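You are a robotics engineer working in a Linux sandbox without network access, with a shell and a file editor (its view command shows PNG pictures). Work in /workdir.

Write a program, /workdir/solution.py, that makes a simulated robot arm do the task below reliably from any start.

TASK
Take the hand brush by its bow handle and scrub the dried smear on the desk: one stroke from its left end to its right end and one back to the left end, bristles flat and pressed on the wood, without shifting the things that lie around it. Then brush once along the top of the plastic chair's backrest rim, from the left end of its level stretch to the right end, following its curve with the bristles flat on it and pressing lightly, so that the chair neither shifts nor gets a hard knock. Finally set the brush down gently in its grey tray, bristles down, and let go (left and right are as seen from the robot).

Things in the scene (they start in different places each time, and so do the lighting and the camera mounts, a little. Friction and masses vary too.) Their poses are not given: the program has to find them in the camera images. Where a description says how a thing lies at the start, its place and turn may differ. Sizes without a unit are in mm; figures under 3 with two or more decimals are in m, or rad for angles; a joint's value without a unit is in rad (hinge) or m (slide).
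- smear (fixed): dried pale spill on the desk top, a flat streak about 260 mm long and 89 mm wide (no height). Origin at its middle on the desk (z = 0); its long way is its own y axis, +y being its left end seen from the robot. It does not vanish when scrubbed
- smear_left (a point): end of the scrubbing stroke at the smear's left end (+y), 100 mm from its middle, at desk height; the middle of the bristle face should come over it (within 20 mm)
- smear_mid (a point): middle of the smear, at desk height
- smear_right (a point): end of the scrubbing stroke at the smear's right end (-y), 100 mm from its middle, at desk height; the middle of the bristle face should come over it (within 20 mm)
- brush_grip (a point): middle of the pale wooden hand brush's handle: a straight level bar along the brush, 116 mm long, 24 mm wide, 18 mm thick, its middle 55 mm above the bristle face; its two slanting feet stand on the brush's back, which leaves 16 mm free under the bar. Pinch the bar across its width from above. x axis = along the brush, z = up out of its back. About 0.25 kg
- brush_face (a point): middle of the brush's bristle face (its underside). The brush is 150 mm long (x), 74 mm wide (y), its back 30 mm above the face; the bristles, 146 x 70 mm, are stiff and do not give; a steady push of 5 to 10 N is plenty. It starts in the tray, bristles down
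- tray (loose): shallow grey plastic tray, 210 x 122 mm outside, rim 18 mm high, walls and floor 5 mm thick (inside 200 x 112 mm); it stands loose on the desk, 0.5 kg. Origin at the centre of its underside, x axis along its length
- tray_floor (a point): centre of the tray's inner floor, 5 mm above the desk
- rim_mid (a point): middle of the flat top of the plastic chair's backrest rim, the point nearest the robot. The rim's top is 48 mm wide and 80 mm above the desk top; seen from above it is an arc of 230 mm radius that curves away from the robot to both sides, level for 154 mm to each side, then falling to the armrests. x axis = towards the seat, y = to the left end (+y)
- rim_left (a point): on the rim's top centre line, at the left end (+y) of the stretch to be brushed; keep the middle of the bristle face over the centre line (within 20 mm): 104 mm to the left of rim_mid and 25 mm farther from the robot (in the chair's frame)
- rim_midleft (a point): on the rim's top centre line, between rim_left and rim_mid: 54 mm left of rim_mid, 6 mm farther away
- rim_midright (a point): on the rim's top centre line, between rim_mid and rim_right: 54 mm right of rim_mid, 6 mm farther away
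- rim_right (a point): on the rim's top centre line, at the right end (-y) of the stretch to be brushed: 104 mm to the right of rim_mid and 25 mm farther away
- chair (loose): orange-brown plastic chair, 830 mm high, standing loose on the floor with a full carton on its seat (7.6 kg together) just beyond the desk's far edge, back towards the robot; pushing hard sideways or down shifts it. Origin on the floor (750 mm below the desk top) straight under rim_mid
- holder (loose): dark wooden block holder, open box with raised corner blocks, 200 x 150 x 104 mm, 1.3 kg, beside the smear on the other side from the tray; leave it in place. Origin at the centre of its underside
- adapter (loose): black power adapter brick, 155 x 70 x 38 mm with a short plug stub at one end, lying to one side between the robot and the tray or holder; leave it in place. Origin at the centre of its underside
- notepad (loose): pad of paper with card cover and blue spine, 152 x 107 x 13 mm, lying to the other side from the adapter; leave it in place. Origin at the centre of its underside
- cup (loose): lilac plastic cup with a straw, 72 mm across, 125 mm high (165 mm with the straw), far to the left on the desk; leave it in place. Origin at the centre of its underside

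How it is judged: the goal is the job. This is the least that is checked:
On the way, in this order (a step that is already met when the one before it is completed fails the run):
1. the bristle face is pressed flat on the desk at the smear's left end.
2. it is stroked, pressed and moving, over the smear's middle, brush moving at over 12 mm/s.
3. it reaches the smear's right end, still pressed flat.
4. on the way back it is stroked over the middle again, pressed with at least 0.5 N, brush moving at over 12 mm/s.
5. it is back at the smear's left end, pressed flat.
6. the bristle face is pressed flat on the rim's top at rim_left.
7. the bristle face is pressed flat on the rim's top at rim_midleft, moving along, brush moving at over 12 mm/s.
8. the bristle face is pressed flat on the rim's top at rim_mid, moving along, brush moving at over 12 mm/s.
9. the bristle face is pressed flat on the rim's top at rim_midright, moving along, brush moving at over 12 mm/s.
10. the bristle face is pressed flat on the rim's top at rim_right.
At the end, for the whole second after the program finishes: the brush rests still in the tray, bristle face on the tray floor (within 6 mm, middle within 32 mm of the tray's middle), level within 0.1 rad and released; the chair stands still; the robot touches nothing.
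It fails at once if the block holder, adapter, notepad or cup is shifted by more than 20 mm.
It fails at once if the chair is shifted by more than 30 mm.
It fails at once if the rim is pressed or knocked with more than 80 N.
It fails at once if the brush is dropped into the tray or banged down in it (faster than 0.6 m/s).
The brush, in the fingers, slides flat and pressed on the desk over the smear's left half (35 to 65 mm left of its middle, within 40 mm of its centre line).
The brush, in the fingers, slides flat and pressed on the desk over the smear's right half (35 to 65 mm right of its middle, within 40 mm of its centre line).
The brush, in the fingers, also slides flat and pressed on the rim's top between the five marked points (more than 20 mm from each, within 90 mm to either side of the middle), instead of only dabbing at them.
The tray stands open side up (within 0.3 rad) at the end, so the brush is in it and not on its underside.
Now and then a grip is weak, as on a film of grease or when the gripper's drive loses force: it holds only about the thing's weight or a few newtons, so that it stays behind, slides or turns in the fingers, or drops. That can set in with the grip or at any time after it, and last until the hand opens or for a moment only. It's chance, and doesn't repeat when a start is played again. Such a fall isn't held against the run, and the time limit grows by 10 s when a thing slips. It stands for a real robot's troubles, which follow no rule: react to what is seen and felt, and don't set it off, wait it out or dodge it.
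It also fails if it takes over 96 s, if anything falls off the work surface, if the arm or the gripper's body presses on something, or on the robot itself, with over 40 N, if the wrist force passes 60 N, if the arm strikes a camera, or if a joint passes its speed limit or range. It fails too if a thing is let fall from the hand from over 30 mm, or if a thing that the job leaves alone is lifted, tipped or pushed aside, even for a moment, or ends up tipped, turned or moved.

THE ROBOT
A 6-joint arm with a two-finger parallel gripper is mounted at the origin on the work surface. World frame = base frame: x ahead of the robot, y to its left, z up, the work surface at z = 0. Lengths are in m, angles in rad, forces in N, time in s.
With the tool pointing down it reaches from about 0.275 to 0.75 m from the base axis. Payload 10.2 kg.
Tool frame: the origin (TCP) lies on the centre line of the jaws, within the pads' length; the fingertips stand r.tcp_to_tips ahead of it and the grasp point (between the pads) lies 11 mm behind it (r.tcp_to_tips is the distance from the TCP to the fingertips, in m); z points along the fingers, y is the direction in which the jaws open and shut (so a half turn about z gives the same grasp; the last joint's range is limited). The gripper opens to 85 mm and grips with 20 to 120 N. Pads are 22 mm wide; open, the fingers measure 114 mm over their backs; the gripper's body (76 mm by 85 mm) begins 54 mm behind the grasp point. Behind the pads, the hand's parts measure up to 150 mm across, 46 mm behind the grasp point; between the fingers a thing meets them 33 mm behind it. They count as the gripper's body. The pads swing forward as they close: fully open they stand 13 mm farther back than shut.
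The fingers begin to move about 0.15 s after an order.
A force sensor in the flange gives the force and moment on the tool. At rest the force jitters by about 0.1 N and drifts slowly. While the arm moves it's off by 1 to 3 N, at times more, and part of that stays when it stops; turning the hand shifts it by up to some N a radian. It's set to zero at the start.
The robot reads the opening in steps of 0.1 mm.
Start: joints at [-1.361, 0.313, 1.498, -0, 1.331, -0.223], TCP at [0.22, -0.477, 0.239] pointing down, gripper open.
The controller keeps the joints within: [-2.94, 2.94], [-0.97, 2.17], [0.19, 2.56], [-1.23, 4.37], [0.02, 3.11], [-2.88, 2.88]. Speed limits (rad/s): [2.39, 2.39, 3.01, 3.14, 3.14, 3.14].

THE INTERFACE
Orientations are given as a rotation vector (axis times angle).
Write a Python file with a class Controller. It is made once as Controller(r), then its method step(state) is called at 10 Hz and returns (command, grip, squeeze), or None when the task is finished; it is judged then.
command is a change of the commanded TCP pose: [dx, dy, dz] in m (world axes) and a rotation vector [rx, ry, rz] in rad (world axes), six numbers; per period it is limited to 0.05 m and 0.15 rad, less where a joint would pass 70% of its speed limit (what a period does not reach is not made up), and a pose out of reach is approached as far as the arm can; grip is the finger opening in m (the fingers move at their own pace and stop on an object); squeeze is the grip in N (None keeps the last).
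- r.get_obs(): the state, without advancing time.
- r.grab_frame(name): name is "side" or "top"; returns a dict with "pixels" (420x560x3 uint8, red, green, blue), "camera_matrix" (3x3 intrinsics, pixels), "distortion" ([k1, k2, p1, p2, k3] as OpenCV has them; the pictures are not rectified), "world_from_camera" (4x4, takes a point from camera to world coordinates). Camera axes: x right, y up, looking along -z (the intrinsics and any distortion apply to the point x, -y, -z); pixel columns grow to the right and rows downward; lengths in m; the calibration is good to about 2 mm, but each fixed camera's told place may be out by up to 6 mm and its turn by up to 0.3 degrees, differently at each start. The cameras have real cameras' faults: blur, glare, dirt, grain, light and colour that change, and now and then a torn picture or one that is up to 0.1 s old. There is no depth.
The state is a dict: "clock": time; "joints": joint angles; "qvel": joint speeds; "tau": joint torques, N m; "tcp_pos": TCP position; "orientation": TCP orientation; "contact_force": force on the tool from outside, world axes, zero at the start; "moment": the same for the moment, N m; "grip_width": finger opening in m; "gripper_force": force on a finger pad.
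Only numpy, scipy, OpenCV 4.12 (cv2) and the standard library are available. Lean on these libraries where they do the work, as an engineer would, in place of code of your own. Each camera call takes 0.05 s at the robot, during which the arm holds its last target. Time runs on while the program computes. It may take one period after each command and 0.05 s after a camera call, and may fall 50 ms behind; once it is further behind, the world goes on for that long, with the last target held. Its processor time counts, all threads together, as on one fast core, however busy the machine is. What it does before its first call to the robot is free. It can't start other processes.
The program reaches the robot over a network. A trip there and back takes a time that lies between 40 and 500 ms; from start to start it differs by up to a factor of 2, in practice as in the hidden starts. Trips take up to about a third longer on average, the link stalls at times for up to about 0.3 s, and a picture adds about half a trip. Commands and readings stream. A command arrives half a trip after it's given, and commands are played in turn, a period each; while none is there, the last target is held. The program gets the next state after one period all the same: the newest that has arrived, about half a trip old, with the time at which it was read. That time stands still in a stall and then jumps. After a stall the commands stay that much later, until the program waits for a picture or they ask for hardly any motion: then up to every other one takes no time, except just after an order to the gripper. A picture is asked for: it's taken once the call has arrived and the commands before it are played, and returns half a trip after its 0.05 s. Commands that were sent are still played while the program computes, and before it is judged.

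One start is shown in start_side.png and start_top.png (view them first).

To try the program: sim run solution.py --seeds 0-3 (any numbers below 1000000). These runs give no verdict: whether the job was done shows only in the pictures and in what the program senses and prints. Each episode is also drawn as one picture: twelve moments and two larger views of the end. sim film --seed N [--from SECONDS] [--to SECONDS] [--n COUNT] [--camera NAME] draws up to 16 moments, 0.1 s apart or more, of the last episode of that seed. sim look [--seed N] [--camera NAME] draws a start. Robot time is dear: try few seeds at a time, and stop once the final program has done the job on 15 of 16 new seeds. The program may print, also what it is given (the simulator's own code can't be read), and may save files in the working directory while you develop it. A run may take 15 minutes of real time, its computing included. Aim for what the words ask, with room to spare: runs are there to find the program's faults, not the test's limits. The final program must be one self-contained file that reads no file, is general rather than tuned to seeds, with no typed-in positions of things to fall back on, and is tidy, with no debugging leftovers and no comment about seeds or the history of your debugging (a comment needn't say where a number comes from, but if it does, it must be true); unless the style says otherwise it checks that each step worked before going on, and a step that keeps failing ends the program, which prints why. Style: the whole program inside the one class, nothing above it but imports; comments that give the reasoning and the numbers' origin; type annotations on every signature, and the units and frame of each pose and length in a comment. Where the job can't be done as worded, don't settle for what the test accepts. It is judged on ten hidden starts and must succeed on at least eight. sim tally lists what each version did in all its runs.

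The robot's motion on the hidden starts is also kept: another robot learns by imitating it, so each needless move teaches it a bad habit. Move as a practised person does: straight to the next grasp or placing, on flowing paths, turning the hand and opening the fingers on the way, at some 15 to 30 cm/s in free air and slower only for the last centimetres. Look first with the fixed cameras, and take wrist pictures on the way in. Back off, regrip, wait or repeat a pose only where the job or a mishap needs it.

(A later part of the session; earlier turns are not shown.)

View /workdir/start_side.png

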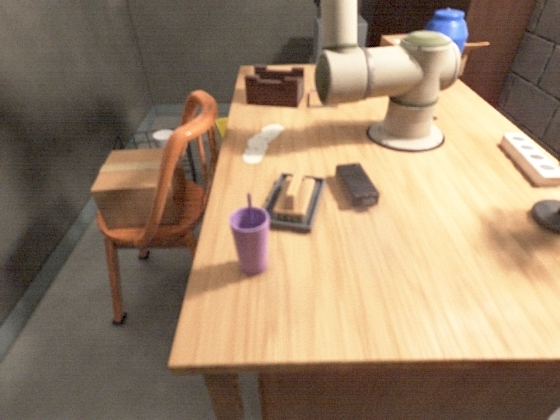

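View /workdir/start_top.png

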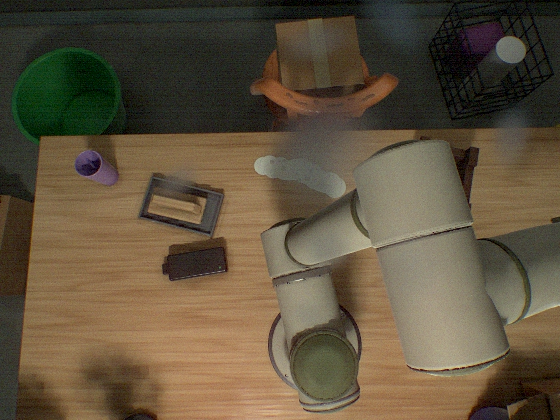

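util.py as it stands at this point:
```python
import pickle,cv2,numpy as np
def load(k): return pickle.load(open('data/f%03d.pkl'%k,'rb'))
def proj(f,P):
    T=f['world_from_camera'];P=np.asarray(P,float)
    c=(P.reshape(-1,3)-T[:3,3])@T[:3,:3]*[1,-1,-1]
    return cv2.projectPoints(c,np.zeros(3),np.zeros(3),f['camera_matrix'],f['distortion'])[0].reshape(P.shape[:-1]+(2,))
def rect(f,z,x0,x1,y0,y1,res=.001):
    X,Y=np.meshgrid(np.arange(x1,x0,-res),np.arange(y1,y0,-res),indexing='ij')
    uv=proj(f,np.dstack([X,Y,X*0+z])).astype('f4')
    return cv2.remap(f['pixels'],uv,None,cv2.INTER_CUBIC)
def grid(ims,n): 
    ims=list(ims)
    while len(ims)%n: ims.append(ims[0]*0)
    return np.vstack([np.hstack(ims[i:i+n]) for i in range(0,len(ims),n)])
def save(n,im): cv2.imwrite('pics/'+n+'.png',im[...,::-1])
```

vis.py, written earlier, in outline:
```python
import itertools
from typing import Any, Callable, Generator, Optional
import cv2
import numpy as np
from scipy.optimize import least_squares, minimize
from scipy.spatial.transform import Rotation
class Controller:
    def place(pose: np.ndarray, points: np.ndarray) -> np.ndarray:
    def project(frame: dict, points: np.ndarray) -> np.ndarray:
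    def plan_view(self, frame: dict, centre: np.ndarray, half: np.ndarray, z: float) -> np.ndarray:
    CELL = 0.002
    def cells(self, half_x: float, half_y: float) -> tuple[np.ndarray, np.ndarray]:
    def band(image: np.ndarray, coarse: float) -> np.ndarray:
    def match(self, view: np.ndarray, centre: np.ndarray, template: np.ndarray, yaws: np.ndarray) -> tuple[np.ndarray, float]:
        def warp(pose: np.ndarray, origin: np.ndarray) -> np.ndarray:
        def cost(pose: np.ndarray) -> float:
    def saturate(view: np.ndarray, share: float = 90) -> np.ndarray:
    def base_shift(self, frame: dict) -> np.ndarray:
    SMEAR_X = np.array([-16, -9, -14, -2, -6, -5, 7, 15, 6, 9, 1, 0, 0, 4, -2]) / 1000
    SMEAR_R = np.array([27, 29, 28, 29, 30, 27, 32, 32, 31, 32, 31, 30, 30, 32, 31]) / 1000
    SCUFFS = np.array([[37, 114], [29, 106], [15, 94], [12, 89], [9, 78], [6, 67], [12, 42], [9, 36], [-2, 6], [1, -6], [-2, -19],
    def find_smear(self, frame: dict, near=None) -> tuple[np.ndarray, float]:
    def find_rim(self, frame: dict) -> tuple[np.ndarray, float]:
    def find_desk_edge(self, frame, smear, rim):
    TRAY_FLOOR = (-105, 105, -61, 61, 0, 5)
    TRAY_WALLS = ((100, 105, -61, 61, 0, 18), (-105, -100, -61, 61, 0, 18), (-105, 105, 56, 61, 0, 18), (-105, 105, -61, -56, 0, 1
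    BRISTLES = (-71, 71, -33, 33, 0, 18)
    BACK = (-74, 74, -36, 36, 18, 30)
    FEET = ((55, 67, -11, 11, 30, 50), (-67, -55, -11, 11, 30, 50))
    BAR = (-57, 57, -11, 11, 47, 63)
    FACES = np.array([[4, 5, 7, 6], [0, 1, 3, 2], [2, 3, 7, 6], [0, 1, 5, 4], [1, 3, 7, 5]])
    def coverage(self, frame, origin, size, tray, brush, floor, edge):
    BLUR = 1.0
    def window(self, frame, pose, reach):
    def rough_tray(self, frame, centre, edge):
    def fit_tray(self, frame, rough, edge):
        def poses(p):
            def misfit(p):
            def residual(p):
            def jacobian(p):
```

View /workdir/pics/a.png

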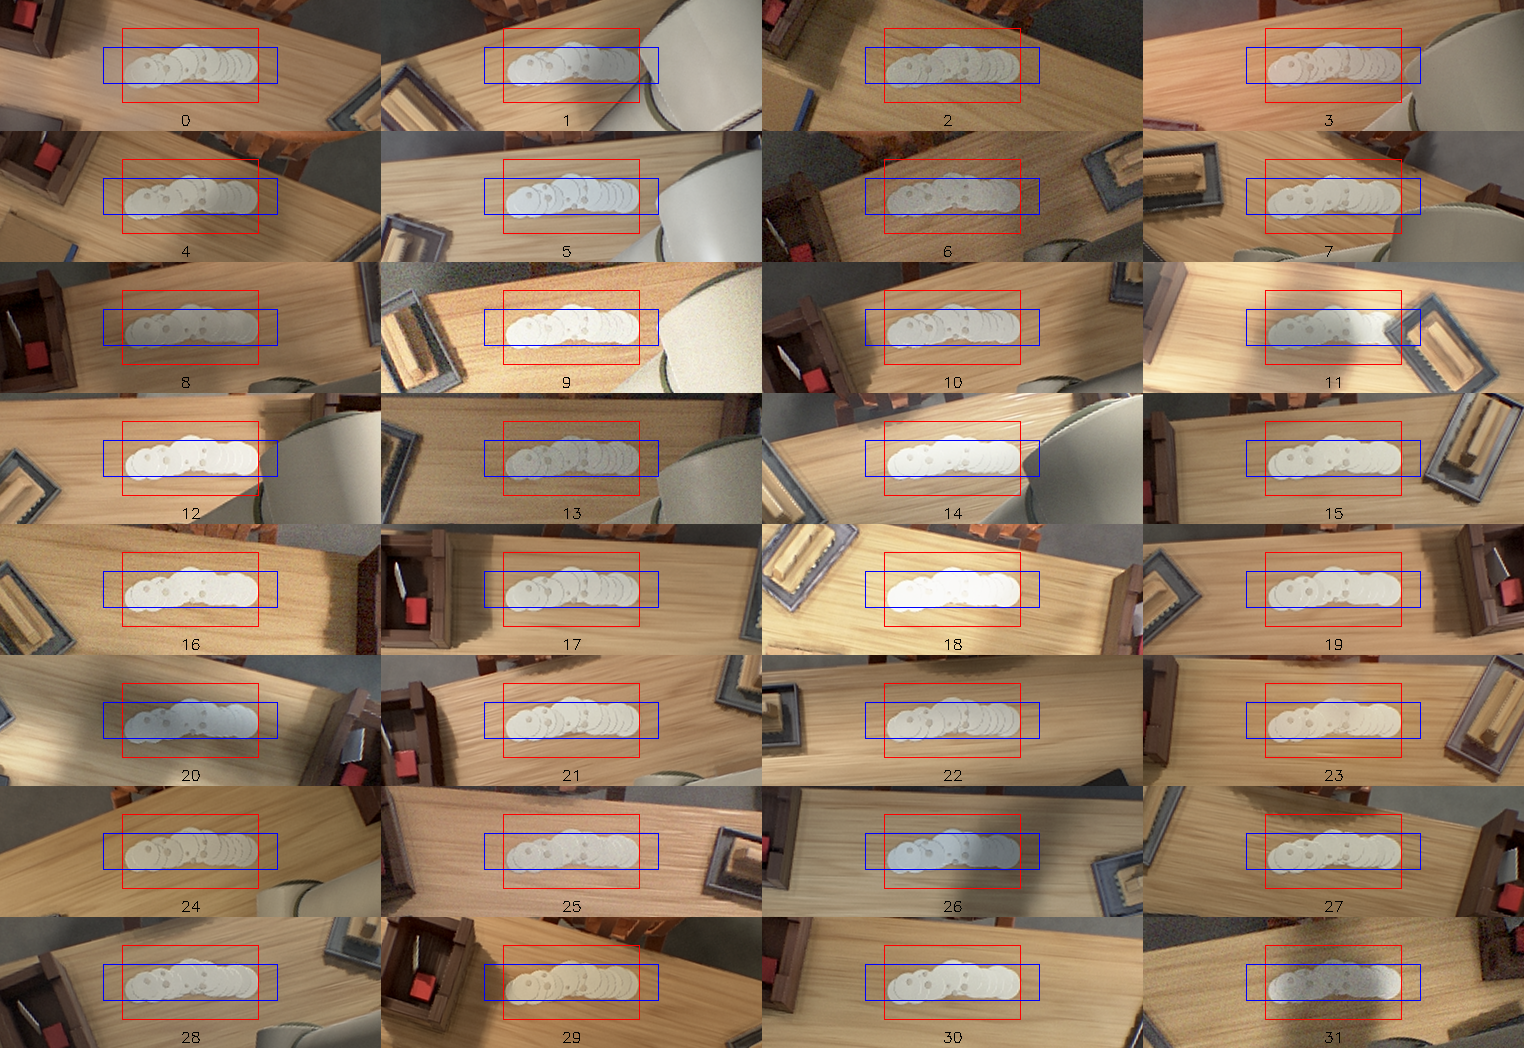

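```bash
cd /workdir; cat > t6.py <<'E'
from util import *; from vis import Controller
np.set_printoptions(suppress=True,linewidth=200,precision=3)
c=Controller(); fs,pr,ps=pickle.load(open('al.pkl','rb'))
for k in range(32):
    f=fs[k+1]; x,y=c.cells(.14,.12); sh=(abs(x)<.1)&(abs(y)<.075); o=[]
    for s in (1,-1):
        ce=np.array([.47,.38*s]); v=-np.log(c.plan_view(f,ce,[.25,.25],.07).mean(2)+10); o.append(c.match(c.saturate(c.band(v,8)),ce,c.band(sh,8),np.arange(-.5,.5,.1)))
    h,q=max(o,key=lambda a:a[1]); rim=np.r_[c.place(pr[k+1],[-.04,-.0079]),pr[k+1][2]+.02]
    a=.5*np.sign(h[1]); p=np.r_[c.place(rim,[.23-.23*np.cos(a),.23*np.sin(a)]),rim[2]-a]
    H=c.place(h,np.array([[.1,.075],[.1,-.075],[-.1,-.075],[-.1,.075]]))*1000
    B=c.place(p,np.array([[-.075,t] for t in np.linspace(-.037,.037,9)]+[[t,.037*np.sign(a)] for t in np.linspace(-.075,.075,9)]))*1000
    print(k,h,round(q,2),rim,round(min(-cv2.pointPolygonTest(H.astype('f4'),tuple(b),True) for b in B)))
E
python3 t6.py
cat > exp1.py <<'E'
from_vis=open('/workdir/vis.py').read()
body='''
    def __init__(s,r):
        cv2.setNumThreads(1); s.r=r; s.g=s.run(); s.grip=.085; s.log=[]; s.pics=[]
    def step(s,st):
        s.st=st; old=getattr(s,'cmd',None)
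        try: new=next(s.g)
        except StopIteration:
            import pickle; pickle.dump((s.log,s.pics),open('/workdir/exp.pkl','wb')); return None
        d=new-s.cmd; s.cmd=new; s.log.append((st,new))
        return np.r_[d[:3],0,0,d[3]],s.grip,60
    def go(s,p,T):
        a=s.cmd.copy()
        for t in np.linspace(0,1,int(T*10)+1)[1:]: yield a+(np.array(p)-a)*(1-np.cos(np.pi*t))/2
    def pic(s): s.pics.append((s.r.grab_frame('top'),s.r.grab_frame('side'),s.cmd))
    def run(c):
        f=c.r.grab_frame('top'); f['camera_matrix']=f['camera_matrix'].copy(); f['camera_matrix'][:2,2]+=c.base_shift(f)[0]
        sm,q=c.find_smear(f); a,qa,rim,qb=c.find_rim(f); e=c.find_desk_edge(f,sm,rim)
        L,ql=c.rough_tray(f,np.r_[sm[0],sm[1]+.35,0],e); tr,br,rel,q=c.fit_tray(f,L,e)
        st=c.r.get_obs(); M=Rotation.from_rotvec(st['orientation']).as_matrix(); c.cmd=np.r_[st['tcp_pos'],np.arctan2(M[1,0],M[0,0])]
        print(c.cmd,M,br,st['clock'])
        yield from c.go([*br[:2],.16,br[2]],3.5)
        yield from c.go([*br[:2],.049,br[2]],1)
        c.grip=0
        yield from c.go(c.cmd,1.2)
        yield from c.go(c.cmd+[0,0,.05,0],.8)
        yield from c.go(c.cmd,.6)
        l=c.place(sm,[0,.1]); r=c.place(sm,[0,-.1])
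        yield from c.go([*l,.099,sm[2]],1.5); c.pic()
        yield from c.go([*l,.046,sm[2]],1)
        for i in range(30):
            yield c.cmd-[0,0,.0002,0]
            if c.st['contact_force'][2]>5: break
        yield from c.go(c.cmd,.6)
        yield from c.go([*r,c.cmd[2],sm[2]],2); c.pic()
        yield from c.go([*l,c.cmd[2],sm[2]],2)
        yield from c.go(c.cmd+[0,0,.11,0],1)
        P=lambda a,z:np.r_[c.place(rim,[.23-.23*np.cos(a),.23*np.sin(a)]),z,rim[2]-a]
        yield from c.go(P(.49,.15),1.2)
        yield from c.go(P(.49,.126),.6)
        for i in range(30):
            yield c.cmd-[0,0,.0002,0]
            if c.st['contact_force'][2]>3: break
        yield from c.go(c.cmd,.6); z=c.cmd[2]
        for t in np.linspace(0,1,30): yield P(.49*np.cos(np.pi*t),z)
        c.pic()
        yield from c.go(c.cmd+[0,0,.03,0],.6)
        yield from c.go([*br[:2],.1,br[2]],2.5)
        yield from c.go([*br[:2],.05,br[2]],1)
        c.grip=.07
        yield from c.go(c.cmd,1)
        yield from c.go(c.cmd+[0,0,.08,0],.7)
'''
open('/workdir/e1.py','w').write(from_vis+body)
E
python3 exp1.py; sim run e1.py --seeds 14; python3 -c "
import pickle,numpy as np
np.set_printoptions(suppress=True,linewidth=200)
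L,P=pickle.load(open('exp.pkl','rb'))
for s,c in L[35:]: print('%.2f'%s['clock'],(c[:3]*1000).round(1),(s['tcp_pos']*1000).round(1),s['contact_force'].round(1),s['moment'].round(2),round(s['grip_width']*1000,1),round(s['gripper_force'],1))
"; ls pics
```

```text
0 [0.475 0.359 0.068] 0.4 [ 0.644 -0.033 -0.137] 160
1 [0.438 0.279 0.385] 0.23 [ 0.637 -0.044  0.084] 123
2 [ 0.459  0.352 -0.134] 0.28 [ 0.648 -0.019 -0.039] 135
3 [ 0.663  0.451 -0.047] 0.22 [ 0.647  0.025 -0.141] 171
4 [ 0.491 -0.316 -0.518] 0.25 [ 0.649 -0.049  0.064] 75
5 [ 0.347  0.363 -0.413] 0.23 [0.64  0.02  0.021] 210
6 [ 0.478  0.349 -0.049] 0.26 [0.635 0.049 0.047] 54
7 [0.313 0.311 0.504] 0.21 [ 0.649  0.017 -0.075] 225
8 [ 0.476  0.337 -0.042] 0.32 [0.645 0.012 0.125] 77
9 [0.47  0.341 0.324] 0.23 [ 0.646 -0.032 -0.062] 161
10 [0.455 0.319 0.097] 0.26 [ 0.646 -0.053 -0.078] 150
11 [ 0.45   0.343 -0.253] 0.28 [0.641 0.043 0.149] 72
12 [ 0.625 -0.325 -0.07 ] 0.23 [ 0.652 -0.036  0.046] 36
13 [ 0.424  0.417 -0.344] 0.28 [ 0.634  0.041 -0.068] 162
14 [ 0.48  -0.354  0.117] 0.22 [ 0.646  0.067 -0.008] 166
15 [ 0.457  0.324 -0.081] 0.29 [ 0.636  0.004 -0.049] 94
16 [ 0.464 -0.345  0.016] 0.28 [ 0.634 -0.017  0.138] 105
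17 [0.452 0.442 0.308] 0.21 [ 0.644 -0.072 -0.094] 301
18 [ 0.444 -0.316 -0.   ] 0.27 [ 0.643  0.015 -0.109] 100
19 [ 0.457 -0.293  0.082] 0.24 [ 0.637  0.022 -0.134] 72
20 [ 0.662  0.508 -0.   ] 0.18 [ 0.631 -0.024 -0.003] 278
21 [ 0.462  0.367 -0.102] 0.41 [ 0.637  0.061 -0.014] 78
22 [ 0.439  0.386 -0.014] 0.23 [ 0.633 -0.023 -0.03 ] 173
23 [ 0.459  0.355 -0.104] 0.31 [ 0.646  0.013 -0.147] 127
24 [ 0.458 -0.355  0.039] 0.3 [ 0.637 -0.019  0.054] 106
25 [0.422 0.366 0.317] 0.3 [ 0.646 -0.029 -0.034] 198
26 [ 0.475  0.342 -0.092] 0.27 [ 0.65  -0.027 -0.077] 130
27 [ 0.471 -0.343 -0.069] 0.3 [0.636 0.041 0.049] 145
28 [0.418 0.32  0.   ] 0.23 [ 0.643  0.02  -0.102] 127
29 [ 0.401  0.287 -0.071] 0.28 [ 0.638 -0.066  0.147] 137
30 [ 0.464  0.339 -0.074] 0.27 [ 0.646  0.002 -0.103] 115
31 [ 0.483 -0.361 -0.098] 0.27 [ 0.636 -0.07   0.123] 67
seed 14: ran (31.14 s, 0.4 s of it while the program computed)
  peaks (forces smoothed over 0.04 s; joint_speed as a share of its limit): {'wrist_N': 10.06, 'joint_speed': 0.49}
  printed:
    [ 0.22017872 -0.47659161  0.23927165  0.43280452] [[ 9.07793054e-01  4.19418373e-01 -1.66553558e-05]
     [ 4.19418373e-01 -9.07793052e-01  6.07041406e-05]
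     [ 1.03408156e-05 -6.20923594e-05 -9.99999998e-01]] [0.4767705  0.3628294  0.44194212] 0.5417
seed 14 drawn, picture: /workdir/pics/film_41_14.png
1 run
4.04 [476.8 362.8 157.3] [475.9 362.1 160.1] [2.8 3.1 0.2] [ 0.1  -0.07  0.01] 85.0 0.0
4.14 [476.8 362.8 149.4] [476.6 363.2 160. ] [0.5 1.4 0.8] [ 0.03 -0.02 -0.01] 85.0 0.0
4.24 [476.8 362.8 137.1] [476.8 362.8 157.3] [-1.4 -0.3  2.8] [-0.01  0.04 -0.  ] 85.0 0.0
4.34 [476.8 362.8 121.7] [477.  362.6 148.9] [-0.2  0.1  0.7] [-0.02  0.02 -0.01] 85.0 0.0
4.44 [476.8 362.8 104.5] [476.9 362.6 135.6] [-0.1  0.7  0.6] [-0.03  0.03 -0.02] 85.0 0.0
4.54 [476.8 362.8  87.3] [476.7 362.5 119.3] [-1.1 -0.1  0.6] [-0.03  0.01 -0.  ] 85.0 0.0
4.63 [476.8 362.8  71.9] [476.6 362.5 103.1] [-1.2  0.4 -0.1] [-0.01 -0.01 -0.01] 85.0 0.0
4.74 [476.8 362.8  59.6] [476.4 362.4  84.3] [-0.1  0.7 -0. ] [ 0.   -0.01 -0.01] 85.0 0.0
4.83 [476.8 362.8  51.7] [476.3 362.3  70. ] [-0.8  0.3 -1.4] [ 0.01 -0.   -0.01] 85.0 0.0
4.94 [476.8 362.8  49. ] [476.2 362.3  56.8] [ 0.6  1.1 -2.2] [ 0.03 -0.03 -0.01] 85.0 0.0
5.04 [476.8 362.8  49. ] [476.3 362.4  49.7] [ 1.3  1.3 -2.4] [ 0.02 -0.04  0.01] 85.0 0.0
5.13 [476.8 362.8  49. ] [476.5 362.6  48. ] [0.1 0.3 0.4] [-0.01  0.   -0.02] 85.0 0.0
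5.24 [476.8 362.8  49. ] [476.8 362.8  49. ] [0.2 0.1 0.2] [ 0.01  0.01 -0.01] 85.0 0.0
5.34 [476.8 362.8  49. ] [477.1 363.   49.7] [ 0.1  0.1 -0.8] [-0.01 -0.01 -0.01] 78.3 0.0
5.44 [476.8 362.8  49. ] [477.2 363.   49.8] [-0.2 -0.4 -0.6] [ 0.01 -0.01 -0.  ] 64.6 0.0
5.54 [476.8 362.8  49. ] [477.2 363.   49.8] [ 0.2 -0.2 -0.5] [-0.01 -0.01  0.01] 49.8 0.0
5.64 [476.8 362.8  49. ] [477.2 363.   49.9] [ 0.3  0.  -0.7] [-0.   -0.01 -0.  ] 34.3 0.0
5.73 [476.8 362.8  49. ] [477.3 363.1  50.2] [ 1.6  0.5 -3.2] [ 0.04 -0.09 -0.  ] 23.0 59.6
5.84 [476.8 362.8  49. ] [477.3 363.1  50.1] [ 0.4 -0.1  0.8] [-0.02  0.01 -0.01] 23.0 60.4
5.94 [476.8 362.8  49. ] [477.3 363.1  50.1] [ 0.4 -0.   0.8] [-0.02  0.02 -0.01] 23.0 60.4
6.04 [476.8 362.8  49. ] [477.3 363.1  50.1] [ 0.3 -0.1  0.7] [-0.03  0.02 -0.  ] 23.0 60.4
6.14 [476.8 362.8  49. ] [477.3 363.1  50.1] [ 0.2 -0.3  0.7] [-0.03  0.01 -0.02] 23.0 60.4
6.24 [476.8 362.8  50.9] [477.3 363.1  50.1] [ 0.3 -0.1  0.9] [-0.02  0.   -0.01] 23.0 60.4
6.34 [476.8 362.8  56.3] [477.3 363.1  50.1] [ 1.6  0.4 -1.9] [ 0.06 -0.13 -0.  ] 23.0 60.1
6.44 [476.8 362.8  64.4] [476.8 362.8  51.4] [ 1.5  1.1 -4.9] [ 0.03 -0.08 -0.  ] 23.0 59.7
6.54 [476.8 362.8  74. ] [476.5 362.7  56.8] [ 1.   1.  -4.8] [ 0.03 -0.06 -0.01] 23.0 59.7
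6.63 [476.8 362.8  83.6] [476.5 362.7  64.7] [ 0.4  0.9 -3.8] [-0.   -0.01 -0.  ] 23.0 59.7
6.73 [476.8 362.8  91.7] [476.7 362.8  74.8] [-0.1  0.9 -3.3] [ 0.   -0.02  0.  ] 23.0 59.7
6.84 [476.8 362.8  97.1] [476.9 362.9  85.5] [-1.   0.1 -3.7] [-0.03  0.04 -0.  ] 23.0 59.7
6.94 [476.8 362.8  99. ] [477.  362.9  93.6] [-1.6 -0.7 -2.2] [-0.04  0.07  0.01] 23.0 59.7
7.04 [476.8 362.8  99. ] [477.  362.9  98.6] [-0.8  0.  -2.2] [-0.07  0.07 -0.01] 23.0 59.7
7.14 [476.8 362.8  99. ] [476.9 362.9  99.9] [-0.6 -0.3 -2.5] [-0.03  0.04  0.01] 23.0 59.7
7.24 [476.8 362.8  99. ] [476.8 362.8  99.1] [-0.2  0.  -3.4] [-0.    0.    0.01] 23.0 59.7
7.34 [476.8 362.8  99. ] [476.6 362.7  98.6] [-0.3  0.1 -3.2] [-0. -0. -0.] 23.0 59.7
7.43 [476.8 362.8  99. ] [476.5 362.7  98.5] [-0.  -0.1 -3.5] [-0.02 -0.   -0.01] 23.0 59.7
7.54 [476.8 362.8  99. ] [476.5 362.7  98.5] [-0.1  0.  -3.3] [-0.01 -0.   -0.01] 23.0 59.7
7.64 [477.  359.8  99. ] [476.5 362.7  98.5] [-0.   0.1 -3. ] [-0.02 -0.01 -0.  ] 23.0 59.7
7.74 [477.8 350.9  99. ] [476.6 362.7  98.5] [ 0.6  2.8 -3.5] [ 0.13 -0.02  0.01] 23.0 59.7
7.83 [479.  336.5  99. ] [476.8 359.8  98.5] [-0.4  0.4 -3. ] [-0.01  0.   -0.  ] 23.0 59.7
7.94 [480.7 317.3  99. ] [477.7 350.   98.6] [ 1.5  5.5 -3.3] [ 0.21 -0.04  0.01] 23.0 59.7
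8.04 [482.7 294.   99. ] [479.  334.5  98.8] [ 1.4  5.2 -3.3] [ 0.17 -0.03 -0.  ] 23.0 59.7
8.14 [485.  267.7  99. ] [480.8 314.4  98.9] [ 1.6  4.9 -3. ] [ 0.14 -0.01  0.  ] 23.0 59.7
8.24 [487.5 239.6  99. ] [482.8 290.5  99. ] [-0.2  4.  -3.4] [ 0.09 -0.    0.01] 23.0 59.7
8.34 [489.9 210.8  99. ] [485.1 263.7  99. ] [ 0.2  2.6 -2.8] [0.05 0.03 0.  ] 23.0 59.7
8.44 [492.4 182.7  99. ] [487.5 235.3  99.1] [-1.6  0.5 -2.4] [ 0.01  0.04 -0.01] 23.0 59.7
8.54 [494.7 156.4  99. ] [489.9 206.3  99.1] [-1.8 -1.6 -3.5] [-0.05  0.06 -0.01] 23.0 59.7
8.64 [496.7 133.1  99. ] [492.3 178.1  99.1] [-2.1 -2.  -3.9] [-0.1   0.04 -0.01] 23.0 59.7
8.74 [498.4 113.8  99. ] [494.6 151.9  99.1] [ 0.2 -2.5 -2.8] [-0.16  0.05 -0.  ] 23.0 59.7
8.84 [499.6  99.5  99. ] [496.6 128.9  99.1] [-0.9 -4.3 -2.6] [-0.19  0.05 -0.01] 23.0 59.7
8.94 [500.4  90.6  99. ] [498.2 110.   99.1] [-1.9 -4.  -3.3] [-0.22  0.05 -0.01] 23.0 59.7
9.04 [500.6  87.6  99. ] [499.5  96.3  99.1] [-1.3 -3.6 -3.6] [-0.22  0.04 -0.01] 23.0 59.7
9.14 [500.6  87.6  97.7] [500.4  88.5  99.1] [-0.5 -4.6 -4.2] [-0.25  0.04 -0.01] 23.0 59.7
9.60 [500.6  87.6  93.9] [500.5  88.3  98.9] [-0.8  0.6 -1.4] [ 0.   -0.02  0.01] 23.0 59.7
9.70 [500.6  87.6  88.1] [500.6  88.2  97.5] [-2.1  0.  -1.6] [-0.02  0.11  0.01] 23.0 59.7
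9.80 [500.6  87.6  80.7] [500.7  88.   93.6] [-1.1  0.4 -1.9] [-0.01  0.07  0.01] 23.0 59.7
9.90 [500.6  87.6  72.5] [500.7  87.8  87.3] [-1.7  0.4 -2.9] [-0.03  0.05  0.02] 23.0 59.7
10.00 [500.6  87.6  64.3] [500.6  87.7  79.5] [-0.6  0.4 -2.3] [-0.01  0.04  0.  ] 23.0 59.7
10.10 [500.6  87.6  56.9] [500.5  87.6  71. ] [ 0.5  0.  -2.7] [-0.    0.01 -0.01] 23.0 59.7
10.20 [500.6  87.6  51.1] [500.5  87.5  62.7] [-0.2  1.1 -4.3] [-0.   -0.03  0.01] 23.0 59.7
10.30 [500.6  87.6  47.3] [500.5  87.5  55.4] [ 0.5  0.9 -4.4] [-0.01 -0.05  0.02] 23.0 59.7
10.40 [500.6  87.6  46. ] [500.5  87.5  49.8] [ 0.4  0.  -4.1] [ 0.02 -0.07  0.01] 23.0 59.7
10.50 [500.6  87.6  45.8] [500.5  87.5  46.4] [ 0.7  0.4 -4.5] [ 0.02 -0.09  0.01] 23.0 59.7
10.59 [500.6  87.6  45.6] [500.5  87.5  45.6] [-0.1  0.4 -2.3] [-0.01 -0.01  0.  ] 23.0 59.7
10.70 [500.6  87.6  45.4] [500.7  87.5  45.8] [-0.2  0.3 -2.7] [ 0.   -0.    0.01] 23.0 59.7
10.80 [500.6  87.6  45.2] [500.8  87.5  45.9] [-0.3  0.5 -2.9] [-0.01  0.    0.02] 23.0 59.7
10.90 [500.6  87.6  45. ] [500.8  87.5  45.6] [-0.4  0.9 -2.5] [-0.  0. -0.] 23.0 59.7
11.00 [500.6  87.6  44.8] [500.7  87.5  45.4] [-0.2  0.5 -2.8] [-0.01 -0.01 -0.  ] 23.0 59.7
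11.10 [500.6  87.6  44.6] [500.7  87.5  45.1] [-0.6  0.5 -2.2] [-0.03 -0.02 -0.  ] 23.0 59.7
11.20 [500.6  87.6  44.4] [500.8  87.5  45.1] [-1.6  0.6  1.7] [-0.03  0.14  0.01] 23.0 60.2
11.30 [500.6  87.6  44.4] [500.9  87.5  45.1] [-2.1  0.4  5.3] [-0.02  0.28 -0.  ] 23.0 60.6
11.40 [500.6  87.6  44.4] [501.   87.5  45.1] [-2.7  0.7  7.3] [-0.03  0.36  0.01] 23.0 60.9
11.50 [500.6  87.6  44.4] [501.   87.5  45.1] [-2.3  0.5  5.4] [-0.03  0.29  0.01] 23.0 60.9
11.60 [500.6  87.6  44.4] [501.   87.5  45.1] [-2.2  0.6  5.6] [-0.04  0.29  0.  ] 23.0 60.9
11.70 [500.6  87.6  44.4] [501.   87.5  45.1] [-2.3  0.8  5.4] [-0.04  0.29  0.  ] 23.0 60.9
11.80 [500.6  87.6  44.4] [501.   87.5  45.1] [-2.4  0.7  5.6] [-0.03  0.29 -0.01] 23.0 60.9
11.90 [500.4  86.3  44.4] [501.   87.5  45.1] [-2.3  0.6  5.5] [-0.03  0.29  0.  ] 23.0 60.9
12.00 [499.6  82.8  44.4] [501.   87.5  45.1] [-1.9  2.   5.4] [ 0.06  0.29 -0.01] 23.0 60.9
12.10 [498.3  76.9  44.4] [500.9  86.4  45.1] [0.5 4.8 5. ] [ 0.34 -0.05 -0.  ] 23.0 60.8
12.20 [496.5  68.9  44.4] [500.2  82.6  45.1] [1.2 4.7 5.2] [ 0.37 -0.08  0.01] 23.0 60.9
12.30 [494.3  59.   44.4] [498.9  76.4  45.1] [1.8 4.9 6. ] [ 0.38 -0.07  0.  ] 23.0 60.9
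12.40 [491.7  47.3  44.4] [497.   68.1  45.1] [0.4 4.6 5.1] [ 0.39 -0.09 -0.  ] 23.0 60.9
12.50 [488.8  34.2  44.4] [494.8  57.9  45.1] [1.3 3.8 5. ] [ 0.35 -0.07 -0.  ] 23.0 60.9
12.60 [485.7  20.1  44.4] [492.1  46.   45.1] [0.5 4.3 6.3] [ 0.37 -0.08  0.  ] 23.0 60.9
12.69 [482.4   5.2  44.4] [489.4  33.9  45.1] [1.  2.5 7.1] [ 0.31 -0.06  0.  ] 23.0 60.9
12.80 [479.  -10.1  44.4] [486.   18.4  45.1] [1.1 4.5 6.1] [ 0.35 -0.06  0.01] 23.0 60.9
12.90 [475.6 -25.4  44.4] [482.6   3.4  45.1] [0.4 4.2 6.5] [ 0.34 -0.06  0.01] 23.0 60.9
13.00 [472.3 -40.2  44.4] [479.2 -12.   45.1] [-0.4  3.8  6.3] [ 0.33 -0.06  0.  ] 23.0 60.9
13.10 [469.2 -54.4  44.4] [475.8 -27.3  45.1] [-0.   3.2  6.7] [ 0.34 -0.04  0.  ] 23.0 61.0
13.20 [466.3 -67.5  44.4] [472.5 -42.2  45.1] [-0.2  3.   6.9] [ 0.32 -0.05  0.01] 23.0 61.0
13.30 [463.7 -79.1  44.4] [469.4 -56.4  45.1] [-0.2  1.4  6.7] [ 0.32 -0.03  0.  ] 23.0 61.0
13.39 [461.5 -89.1  44.4] [466.7 -68.3  45.1] [0.2 2.4 6.7] [ 0.37 -0.09 -0.01] 23.0 61.0
13.49 [459.7 -97.1  44.4] [464.1 -79.9  45.1] [-0.   2.6  7. ] [ 0.37 -0.08  0.  ] 23.0 61.0
13.60 [ 458.4 -102.9   44.4] [461.8 -90.7  45.1] [0.1 0.8 7.5] [ 0.3  -0.03  0.02] 23.0 61.0
13.70 [ 457.6 -106.5   44.4] [460.  -98.5  45.1] [-0.1  0.6  6.6] [ 0.29 -0.03 -0.01] 23.0 61.0
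13.80 [ 457.3 -107.7   44.4] [ 458.8 -104.1   45.1] [-0.6  0.8  6.8] [ 0.28 -0.03  0.01] 23.0 61.0
13.90 [ 457.6 -106.5   44.4] [ 458.1 -107.4   45. ] [-0.3  0.9  7.1] [ 0.28 -0.03  0.01] 23.0 61.0
14.38 [ 458.4 -102.9   44.4] [ 457.9 -108.4   45.1] [-1.2 -1.4  6.6] [-0.19  0.15 -0.03] 23.0 61.0
14.47 [459.7 -97.1  44.4] [ 458.2 -107.2   45.1] [-1.7 -3.4  6.2] [-0.35  0.15  0.01] 23.0 60.9
14.57 [461.5 -89.1  44.4] [ 459.1 -103.5   45.1] [-2.3 -4.4  5.3] [-0.37  0.13 -0.  ] 23.0 60.9
14.68 [463.7 -79.1  44.4] [460.4 -97.4  45.1] [-2.1 -4.4  6.4] [-0.37  0.13  0.01] 23.0 60.9
14.78 [466.3 -67.5  44.4] [462.3 -89.1  45.1] [-1.8 -3.5  5.9] [-0.38  0.14  0.01] 23.0 60.9
14.88 [469.2 -54.4  44.4] [464.5 -78.9  45.1] [-1.4 -3.8  5.8] [-0.38  0.13  0.01] 23.0 60.9
14.97 [472.3 -40.2  44.4] [467.2 -67.   45.1] [-2.4 -3.1  6.3] [-0.36  0.13  0.  ] 23.0 60.9
15.07 [475.6 -25.4  44.4] [469.9 -54.8  45.1] [-0.1 -2.5  6.4] [-0.3   0.07  0.  ] 23.0 60.9
15.18 [479.  -10.1  44.4] [473.3 -39.3  45.1] [-1.7 -3.3  6.6] [-0.36  0.1  -0.  ] 23.0 60.9
15.27 [482.4   5.2  44.4] [476.4 -25.6  45.1] [-0.8 -1.7  6.1] [-0.31  0.08 -0.01] 23.0 60.9
15.38 [485.7  20.1  44.4] [480.   -8.9  45.1] [-0.9 -2.6  5.9] [-0.34  0.1   0.01] 23.0 60.9
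15.47 [488.8  34.2  44.4] [483.4   6.4  45.1] [-1.4 -2.4  6.5] [-0.32  0.09 -0.  ] 23.0 60.9
15.57 [491.7  47.3  44.4] [486.7  21.4  45.1] [-0.8 -1.9  7. ] [-0.3   0.09  0.01] 23.0 60.9
15.68 [494.3  59.   44.4] [489.8  35.5  45.1] [-0.5 -1.   5.9] [-0.3   0.08  0.01] 23.0 60.9
15.78 [496.5  68.9  44.4] [492.7  48.5  45.1] [-1.1 -0.2  5.5] [-0.3   0.07  0.01] 23.0 60.9
15.88 [498.3  76.9  44.4] [495.3  60.   45.1] [-0.4  0.2  5.5] [-0.27  0.05  0.  ] 23.0 60.9
15.97 [499.6  82.8  44.4] [497.4  69.8  45.1] [-0.5  0.6  5.6] [-0.27  0.06  0.01] 23.0 60.9
16.07 [500.4  86.3  44.4] [499.2  77.6  45.1] [-0.5  0.3  5.9] [-0.27  0.06  0.01] 23.0 60.9
16.18 [500.6  87.6  44.4] [500.4  83.2  45.1] [ 0.2 -0.3  6. ] [-0.24  0.04 -0.01] 23.0 60.9
16.27 [500.6  87.6  47.1] [501.1  86.5  45.1] [-0.1 -0.1  5.7] [-0.24  0.04  0.01] 23.0 61.0
16.37 [500.6  87.6  54.9] [501.3  87.4  45.1] [-0.8 -2.   6.1] [-0.34  0.08  0.01] 23.0 61.0
16.48 [500.6  87.6  67.1] [500.3  87.5  47.1] [ 1.6  0.3 -7. ] [ 0.03 -0.18 -0.  ] 23.0 59.7
16.57 [500.6  87.6  82.4] [499.8  87.4  55.1] [ 1.1  1.3 -6.5] [ 0.   -0.14  0.  ] 23.0 59.7
16.68 [500.6  87.6  99.4] [500.1  87.4  68.3] [ 1.5  0.8 -5.7] [-0.   -0.09  0.01] 23.0 59.7
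16.77 [500.6  87.6 116.4] [500.4  87.5  84.5] [ 0.1  0.4 -3.3] [-0.   -0.04  0.02] 23.0 59.7
16.88 [500.6  87.6 131.7] [500.5  87.5 102. ] [-1.4 -0.7 -1.7] [-0.02  0.02  0.  ] 23.0 59.7
16.98 [500.6  87.6 143.9] [500.5  87.5 119.3] [-1.7  0.8 -2.1] [-0.01  0.07  0.  ] 23.0 59.7
17.07 [500.6  87.6 151.7] [500.6  87.5 134.6] [-1.4  0.3 -1. ] [-0.02  0.09 -0.  ] 23.0 59.7
17.18 [500.6  87.6 154.4] [500.7  87.5 146.5] [-1.7  0.4 -0.4] [-0.02  0.14 -0.  ] 23.0 59.7
17.27 [503.6  89.  154.3] [500.8  87.5 153.1] [-1.   1.  -2.9] [-0.01 -0.    0.02] 23.0 59.7
17.38 [512.2  93.4 154.1] [500.8  87.5 155.3] [-4.9 -1.4 -1.9] [-0.13  0.23  0.01] 23.0 59.7
17.48 [525.9 100.2 153.8] [503.7  89.2 154.3] [-7.  -3.1 -3. ] [-0.21  0.29  0.02] 23.0 59.7
17.57 [543.7 109.2 153.3] [512.9  93.8 153.6] [-7.1 -3.7 -3.5] [-0.18  0.25  0.02] 23.0 59.7
17.68 [564.5 119.7 152.8] [527.4 101.1 153.2] [-5.3 -2.  -2.7] [-0.11  0.21  0.02] 23.0 59.7
17.77 [586.8 130.9 152.2] [545.9 110.4 152.6] [-4.6  0.6 -3.8] [-0.1   0.16  0.01] 23.0 59.7
17.88 [609.1 142.1 151.6] [567.1 121.2 151.9] [-4.5 -0.5 -2.7] [-0.04  0.1   0.02] 23.0 59.7
17.97 [629.9 152.6 151.1] [587.8 131.6 151.3] [ 0.7  0.5 -2.8] [-0.01 -0.03  0.01] 23.0 59.7
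18.07 [647.8 161.5 150.6] [612.  143.9 150.5] [ 2.1  0.7 -3.4] [ 0.03 -0.09  0.01] 23.0 59.7
18.18 [661.5 168.4 150.3] [632.7 154.3 149.8] [ 3.4  2.3 -3. ] [ 0.09 -0.16  0.01] 23.0 59.7
18.27 [670.1 172.7 150.1] [650.2 163.2 149.2] [ 3.9  2.1 -3.5] [ 0.11 -0.26 -0.01] 23.0 59.7
18.38 [673.  174.2 150. ] [663.5 169.9 148.7] [ 6.7  2.1 -3. ] [ 0.14 -0.36 -0.01] 23.0 59.7
18.47 [673.  174.2 148.4] [670.9 173.7 148.4] [ 0.2 -0.4 -3.8] [-0.    0.    0.02] 23.0 59.7
18.57 [673.  174.2 144. ] [673.5 174.9 148.3] [-0.4  0.9 -3.6] [-0.02  0.01 -0.01] 23.0 59.7
18.68 [673.  174.2 138. ] [673.1 174.5 147.3] [-1.3  0.1 -1.8] [-0.02  0.06 -0.  ] 23.0 59.7
18.77 [673.  174.2 132. ] [672.9 174.2 143.8] [-0.7  0.8 -2.3] [ 0.   -0.01  0.01] 23.0 59.7
18.88 [673.  174.2 127.6] [672.8 174.1 137.2] [-0.3  0.5 -3.1] [0.   0.01 0.  ] 23.0 59.7
18.98 [673.  174.2 126. ] [672.7 174.1 130.9] [-0.4  0.3 -3.9] [-0.   -0.03  0.01] 23.0 59.7
19.07 [673.  174.2 125.8] [672.7 174.1 126.5] [ 0.6  0.5 -4.7] [ 0.   -0.06  0.01] 23.0 59.7
19.18 [673.  174.2 125.6] [672.8 174.1 125.2] [-0.1  0.1 -3.2] [ 0.01 -0.03  0.  ] 23.0 59.7
19.27 [673.  174.2 125.4] [673.  174.2 125.7] [ 0.1  0.6 -2.9] [ 0.01 -0.   -0.01] 23.0 59.8
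19.38 [673.  174.2 125.2] [673.1 174.2 125.9] [-0.3  0.6 -2.7] [-0.   -0.01 -0.01] 23.0 59.8
19.48 [673.  174.2 125. ] [673.2 174.2 125.7] [-0.1  0.7 -2.5] [-0.01 -0.01  0.  ] 23.0 59.8
19.57 [673.  174.2 124.8] [673.1 174.2 125.4] [-0.1  0.6 -3.2] [-0.01 -0.01  0.01] 23.0 59.8
19.68 [673.  174.2 124.6] [673.1 174.2 125.2] [-0.9  1.  -0.7] [-0.02  0.11 -0.  ] 23.0 60.0
19.77 [673.  174.2 124.4] [673.1 174.2 125.1] [-1.2  0.5  0. ] [-0.05  0.21 -0.01] 23.0 60.1
19.88 [673.  174.2 124.2] [673.1 174.2 125.1] [-2.3  0.6  1.9] [-0.07  0.36 -0.01] 23.0 60.3
19.98 [673.  174.2 124.2] [673.1 174.3 125.1] [-3.4  0.5  4.2] [-0.1   0.53 -0.01] 23.0 60.7
20.07 [673.  174.2 124.2] [673.1 174.3 125.1] [-4.5  0.2  6.3] [-0.12  0.68 -0.01] 23.0 60.9
20.18 [673.  174.2 124.2] [673.1 174.3 125.1] [-4.   0.5  5.1] [-0.12  0.63 -0.  ] 23.0 60.8
20.27 [673.  174.2 124.2] [673.1 174.3 125.1] [-4.4  0.3  5.5] [-0.11  0.62  0.  ] 23.0 60.8
20.38 [673.  174.2 124.2] [673.1 174.2 125.1] [-4.2  0.2  5.5] [-0.12  0.62  0.  ] 23.0 60.8
20.48 [673.  174.2 124.2] [673.1 174.2 125.1] [-4.2  0.2  5.5] [-0.12  0.63 -0.  ] 23.0 60.8
20.57 [673.  174.2 124.2] [673.1 174.3 125.1] [-4.2  0.2  5.6] [-0.11  0.64 -0.01] 23.0 60.8
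20.67 [672.7 173.6 124.2] [673.1 174.3 125.1] [-4.   0.5  5.3] [-0.12  0.63 -0.01] 23.0 60.8
20.77 [671.8 171.9 124.2] [673.1 174.3 125.1] [-3.8  0.8  5.7] [-0.1   0.63 -0.02] 23.0 60.8
20.88 [670.3 169.  124.2] [673.  174.1 125.1] [-0.1  5.1  5.6] [ 0.54  0.15 -0.06] 23.0 60.8
20.98 [668.3 164.9 124.2] [672.4 172.5 125.1] [2.5 6.2 5.3] [ 0.78 -0.21 -0.01] 23.0 60.8
21.07 [666.  159.7 124.2] [670.9 169.4 125.2] [2.3 6.3 6. ] [ 0.78 -0.26 -0.01] 23.0 60.8
21.18 [663.3 153.4 124.2] [668.9 165.2 125.2] [1.5 6.  5.4] [ 0.76 -0.25 -0.01] 23.0 60.8
21.27 [660.4 146.1 124.2] [666.4 159.9 125.2] [1.3 6.  5.1] [ 0.76 -0.23 -0.01] 23.0 60.8
21.37 [657.5 137.7 124.2] [663.9 154.  125.1] [0.9 5.  5.5] [ 0.72 -0.18 -0.01] 23.0 60.7
21.48 [654.6 128.4 124.2] [660.7 146.  125.1] [0.4 5.9 5.4] [ 0.75 -0.16 -0.02] 23.0 60.8
21.57 [652.  118.3 124.2] [657.8 137.5 125.1] [1.3 6.2 3.7] [ 0.75 -0.13 -0.02] 23.0 60.8
21.68 [649.8 107.5 124.2] [654.9 128.1 125.1] [0.6 5.5 6. ] [ 0.78 -0.11 -0.01] 23.0 60.8
21.77 [648.   96.  124.2] [652.3 117.9 125.1] [0.6 6.7 5.9] [ 0.77 -0.06 -0.02] 23.0 60.8
21.88 [646.7  84.2 124.2] [650.  106.9 125.1] [0.1 5.7 4.8] [ 0.77 -0.02 -0.01] 23.0 60.8
21.98 [646.1  72.1 124.2] [648.2  95.4 125.1] [0.  5.8 5.5] [ 0.78  0.03 -0.01] 23.0 60.8
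22.07 [646.1  59.9 124.2] [647.   83.5 125.1] [-0.7  5.7  5.1] [0.79 0.06 0.01] 23.0 60.9
22.18 [646.7  47.8 124.2] [646.4  71.3 125.1] [-2.   6.3  5.1] [ 0.8   0.1  -0.02] 23.0 60.8
22.27 [648.   35.9 124.2] [646.4  59.1 125.1] [-2.2  5.   6.2] [ 0.82  0.14 -0.02] 23.0 60.9
22.38 [649.8  24.5 124.2] [647.1  47.  125.1] [-2.1  5.   7.1] [0.82 0.19 0.  ] 23.0 60.9
22.48 [652.   13.6 124.2] [648.4  35.1 125.1] [-2.3  6.3  5.8] [ 0.82  0.23 -0.01] 23.0 60.9
22.57 [654.6   3.5 124.2] [650.2  23.8 125.1] [-1.6  6.   6.3] [ 0.82  0.27 -0.02] 23.0 61.0
22.68 [657.5  -5.8 124.2] [652.5  13.  125.1] [-2.3  5.4  6.6] [ 0.83  0.32 -0.02] 23.0 61.0
22.77 [660.4 -14.1 124.2] [654.9   3.7 125.1] [-1.7  6.   6.8] [ 0.88  0.33 -0.02] 23.0 61.1
22.88 [663.3 -21.5 124.2] [658.   -6.3 125.1] [-2.   5.3  6.6] [ 0.83  0.37 -0.01] 23.0 61.1
22.98 [666.  -27.8 124.2] [660.9 -14.6 125.1] [-2.8  6.6  7.3] [ 0.83  0.4  -0.02] 23.0 61.1
23.07 [668.4 -33.  124.2] [663.7 -21.8 125.1] [-3.7  5.7  6.6] [0.83 0.43 0.01] 23.0 61.1
23.18 [670.4 -37.  124.2] [666.4 -28.  125.1] [-2.7  5.2  7.1] [0.83 0.45 0.01] 23.0 61.1
23.27 [671.8 -39.9 124.2] [668.7 -33.1 125.1] [-3.6  5.   7.7] [0.82 0.47 0.01] 23.0 61.1
23.37 [672.8 -41.7 124.2] [670.5 -36.7 125.1] [-3.   5.2  8.5] [ 0.82  0.51 -0.02] 23.0 61.1
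23.48 [673.1 -42.3 124.2] [672.1 -39.8 125.1] [-2.8  5.1  8. ] [ 0.82  0.49 -0.  ] 23.0 61.1
23.57 [673.1 -42.3 126.2] [672.9 -41.4 125.1] [-2.1  4.9  8.1] [ 0.81  0.5  -0.01] 23.0 61.2
24.05 [673.1 -42.3 131.7] [673.1 -41.8 125.1] [-1.7  4.   5.3] [0.59 0.31 0.03] 23.0 61.0
24.14 [673.1 -42.3 139.2] [672.8 -42.3 125.7] [-0.   0.8 -4. ] [-0.02 -0.01  0.  ] 23.0 59.8
24.25 [673.1 -42.3 146.7] [672.5 -42.5 131.1] [ 0.6  0.5 -4.3] [-0.02 -0.05  0.01] 23.0 59.8
24.35 [673.1 -42.3 152.2] [672.8 -42.5 139.4] [-0.8 -0.4 -2.7] [-0.01 -0.    0.01] 23.0 59.8
24.44 [673.1 -42.3 154.2] [673.1 -42.5 147.1] [ 0.1 -0.2 -2.6] [-0.01 -0.01 -0.  ] 23.0 59.8
24.55 [672.3 -40.7 154. ] [673.3 -42.4 153.6] [-1.   0.6 -1.1] [ 0.01  0.08 -0.  ] 23.0 59.8
24.65 [670.  -35.9 153.3] [673.3 -42.4 155.3] [ 1.1 -0.8 -2.3] [-0.03 -0.02 -0.  ] 23.0 59.8
24.75 [666.2 -28.  152.3] [672.3 -40.7 154.2] [ 2.3 -1.  -3. ] [-0.06 -0.09  0.  ] 23.0 59.8
24.85 [660.9 -17.2 150.8] [669.6 -35.5 152.9] [ 3.  -1.4 -2.5] [-0.06 -0.09  0.  ] 23.0 59.8
24.95 [654.3  -3.6 149. ] [665.5 -27.  151.7] [ 2.7 -1.2 -2.2] [-0.07 -0.08  0.01] 23.0 59.8
25.05 [646.5  12.6 146.9] [660.  -15.6 150.3] [ 2.6 -1.1 -2.4] [-0.06 -0.06 -0.01] 23.0 59.8
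25.15 [637.5  31.2 144.4] [653.1  -1.3 148.6] [ 1.6 -2.3 -2.8] [-0.05 -0.04 -0.  ] 23.0 59.8
25.25 [627.5  51.8 141.6] [645.1  15.3 146.5] [ 1.1 -0.1 -3.9] [-0.05 -0.02  0.01] 23.0 59.8
25.35 [616.7  74.  138.6] [635.9  34.2 144. ] [ 0.8 -2.  -4. ] [-0.05 -0.01  0.01] 23.0 59.8
25.45 [605.3  97.7 135.5] [625.7  55.1 141.3] [ 1.1 -2.6 -3.6] [-0.06  0.02 -0.01] 23.0 59.8
25.55 [593.3 122.3 132.2] [614.7  77.6 138.3] [-0.9 -1.5 -3.8] [-0.05  0.03  0.01] 23.0 59.8
25.65 [581.1 147.6 128.8] [603.1 101.4 135.1] [-1.9 -0.5 -2.6] [-0.05  0.04  0.  ] 23.0 59.8
25.75 [568.8 173.  125.4] [591.  126.2 131.8] [-2.3 -0.9 -3. ] [-0.05  0.05  0.  ] 23.0 59.8
25.85 [556.5 198.2 122. ] [578.7 151.5 128.4] [-2.2 -1.1 -2.1] [-0.04  0.06 -0.01] 23.0 59.8
25.95 [544.6 222.9 118.7] [566.3 176.9 125. ] [-1.5 -0.2 -3.7] [-0.03  0.05 -0.01] 23.0 59.8
26.05 [533.1 246.5 115.6] [554.  202.2 121.7] [-1.8 -1.1 -3.7] [-0.02  0.04  0.01] 23.0 59.8
26.15 [522.3 268.8 112.6] [542.  226.7 118.4] [-1.5 -0.1 -3.1] [ 0.    0.06 -0.02] 23.0 59.8
26.25 [512.4 289.4 109.8] [530.6 250.3 115.2] [ 0.1  0.6 -2.6] [ 0.01  0.05 -0.  ] 23.0 59.8
26.35 [503.4 307.9 107.3] [519.8 272.4 112.3] [-0.4  1.  -2.8] [ 0.03  0.03 -0.  ] 23.0 59.8
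26.45 [495.5 324.1 105.2] [509.9 292.8 109.5] [-1.7  1.5 -4. ] [ 0.05  0.03 -0.  ] 23.0 59.8
26.55 [488.9 337.8 103.4] [501.  311.1 107.1] [-1.8  1.5 -3.1] [0.05 0.03 0.  ] 23.0 59.8
26.65 [483.7 348.6 101.9] [493.2 327.  104.9] [-0.9  3.1 -3.7] [ 0.07  0.02 -0.01] 23.0 59.8
26.75 [479.9 356.5 100.9] [486.9 340.3 103.1] [-1.   1.6 -3. ] [0.09 0.01 0.01] 23.0 59.8
26.85 [477.5 361.2 100.2] [482.2 350.6 101.7] [-1.6  1.9 -3.6] [0.09 0.01 0.02] 23.0 59.8
26.95 [476.8 362.8 100. ] [478.9 357.9 100.7] [-1.   1.9 -3.3] [0.11 0.01 0.  ] 23.0 59.7
27.05 [476.8 362.8  98.8] [477.  362.1 100.1] [ 0.4  1.9 -3.5] [ 0.12 -0.    0.01] 23.0 59.7
27.15 [476.8 362.8  95.2] [476.6 363.1  99.9] [-0.2  0.7 -2.8] [0.04 0.03 0.01] 23.0 59.7
27.25 [476.8 362.8  89.7] [477.  362.7  98.8] [-0.2 -0.5 -1.7] [-0.04  0.05 -0.  ] 23.0 59.7
27.35 [476.8 362.8  82.7] [477.2 362.5  95. ] [-0.  -0.6 -2. ] [-0.04  0.03 -0.01] 23.0 59.7
27.45 [476.8 362.8  75. ] [477.1 362.5  89. ] [ 0.2 -0.2 -1.6] [-0.01  0.05  0.  ] 23.0 59.7
27.55 [476.8 362.8  67.3] [476.9 362.6  81.6] [-0.1  0.4 -2.3] [-0.02  0.01  0.  ] 23.0 59.7
27.64 [476.8 362.8  60.3] [476.8 362.6  74.3] [ 0.7 -0.  -2.3] [ 0.   -0.   -0.01] 23.0 59.7
27.75 [476.8 362.8  54.8] [476.7 362.7  65.7] [-0.9  0.6 -2.2] [ 0.01 -0.   -0.  ] 23.0 59.7
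27.85 [476.8 362.8  51.2] [476.6 362.7  58.8] [-0.   0.6 -3.4] [ 0.03 -0.05  0.  ] 23.0 59.7
27.95 [476.8 362.8  50. ] [476.6 362.7  53.5] [-0.   1.2 -4.1] [ 0.03 -0.05  0.01] 23.0 59.7
28.05 [476.8 362.8  50. ] [476.6 362.8  50.4] [ 1.2  0.  -3.8] [ 0.03 -0.06  0.01] 23.0 59.7
28.15 [476.8 362.8  50. ] [476.9 362.9  50.1] [-1.4 -0.6  2.8] [-0.1   0.16 -0.  ] 23.0 60.5
28.25 [476.8 362.8  50. ] [476.9 362.9  50.2] [ 0.1  0.2 -3.1] [ 0.   -0.   -0.01] 23.0 59.8
28.35 [476.8 362.8  50. ] [476.9 362.9  50.3] [-0.2  0.3  0.3] [ 0.    0.   -0.01] 30.2 0.0
28.45 [476.8 362.8  50. ] [477.1 363.   50.6] [-0.1  0.4  0.2] [-0.01  0.    0.  ] 45.1 0.0
28.55 [476.8 362.8  50. ] [477.1 363.   50.6] [-0.2  0.3  0.1] [ 0. -0. -0.] 59.8 0.0
28.65 [476.8 362.8  50. ] [477.  362.9  50.6] [ 0.  -0.   0.3] [-0.01 -0.   -0.  ] 69.9 0.0
28.75 [476.8 362.8  50. ] [477.  362.9  50.5] [ 0. -0.  0.] [-0. -0.  0.] 70.0 0.0
28.85 [476.8 362.8  50. ] [476.9 362.9  50.5] [ 0.1 -0.1 -0.2] [-0.    0.01  0.  ] 70.0 0.0
28.95 [476.8 362.8  50. ] [476.9 362.9  50.5] [ 0.1 -0.1 -0.2] [ 0.01  0.   -0.01] 70.0 0.0
29.04 [476.8 362.8  54. ] [476.9 362.9  50.5] [ 0.1  0.2 -0.2] [-0.    0.01  0.  ] 70.0 0.0
29.15 [476.8 362.8  65.1] [476.9 362.9  50.5] [ 0.9  0.6 -1.6] [ 0.02 -0.04 -0.01] 70.0 0.0
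29.25 [476.8 362.8  81.1] [476.6 362.7  54.5] [ 1.1  1.5 -3.2] [ 0.04 -0.07 -0.01] 70.0 0.0
29.35 [476.8 362.8  98.9] [476.4 362.6  66.3] [ 0.2  1.5 -2.4] [ 0.01 -0.04 -0.01] 70.0 0.0
29.45 [476.8 362.8 114.9] [476.6 362.7  83.3] [-0.1 -0.5 -0.9] [-0.   -0.    0.01] 70.0 0.0
29.55 [476.8 362.8 126. ] [476.8 362.8 101.9] [-0.4 -1.5  0.9] [-0.04  0.03 -0.01] 70.0 0.0
29.65 [476.8 362.8 130. ] [477.  363.  118.3] [-1.7  0.   1.9] [-0.05  0.04 -0.  ] 70.0 0.0
a.png
b.png
c.png
film_17_0.png
film_18_2.png
film_19_4.png
film_20_6.png
film_21_8.png
film_22_10.png
film_23_11.png
film_24_15.png
film_25_16.png
film_26_17.png
film_27_18.png
film_28_19.png
film_29_20.png
film_30_21.png
film_31_22.png
film_32_23.png
film_33_24.png
film_34_25.png
film_35_26.png
film_36_27.png
film_37_28.png
film_38_29.png
film_39_30.png
film_40_31.png
film_41_14.png
look_1.png
look_2.png
look_3.png
m0.png
m1.png
```

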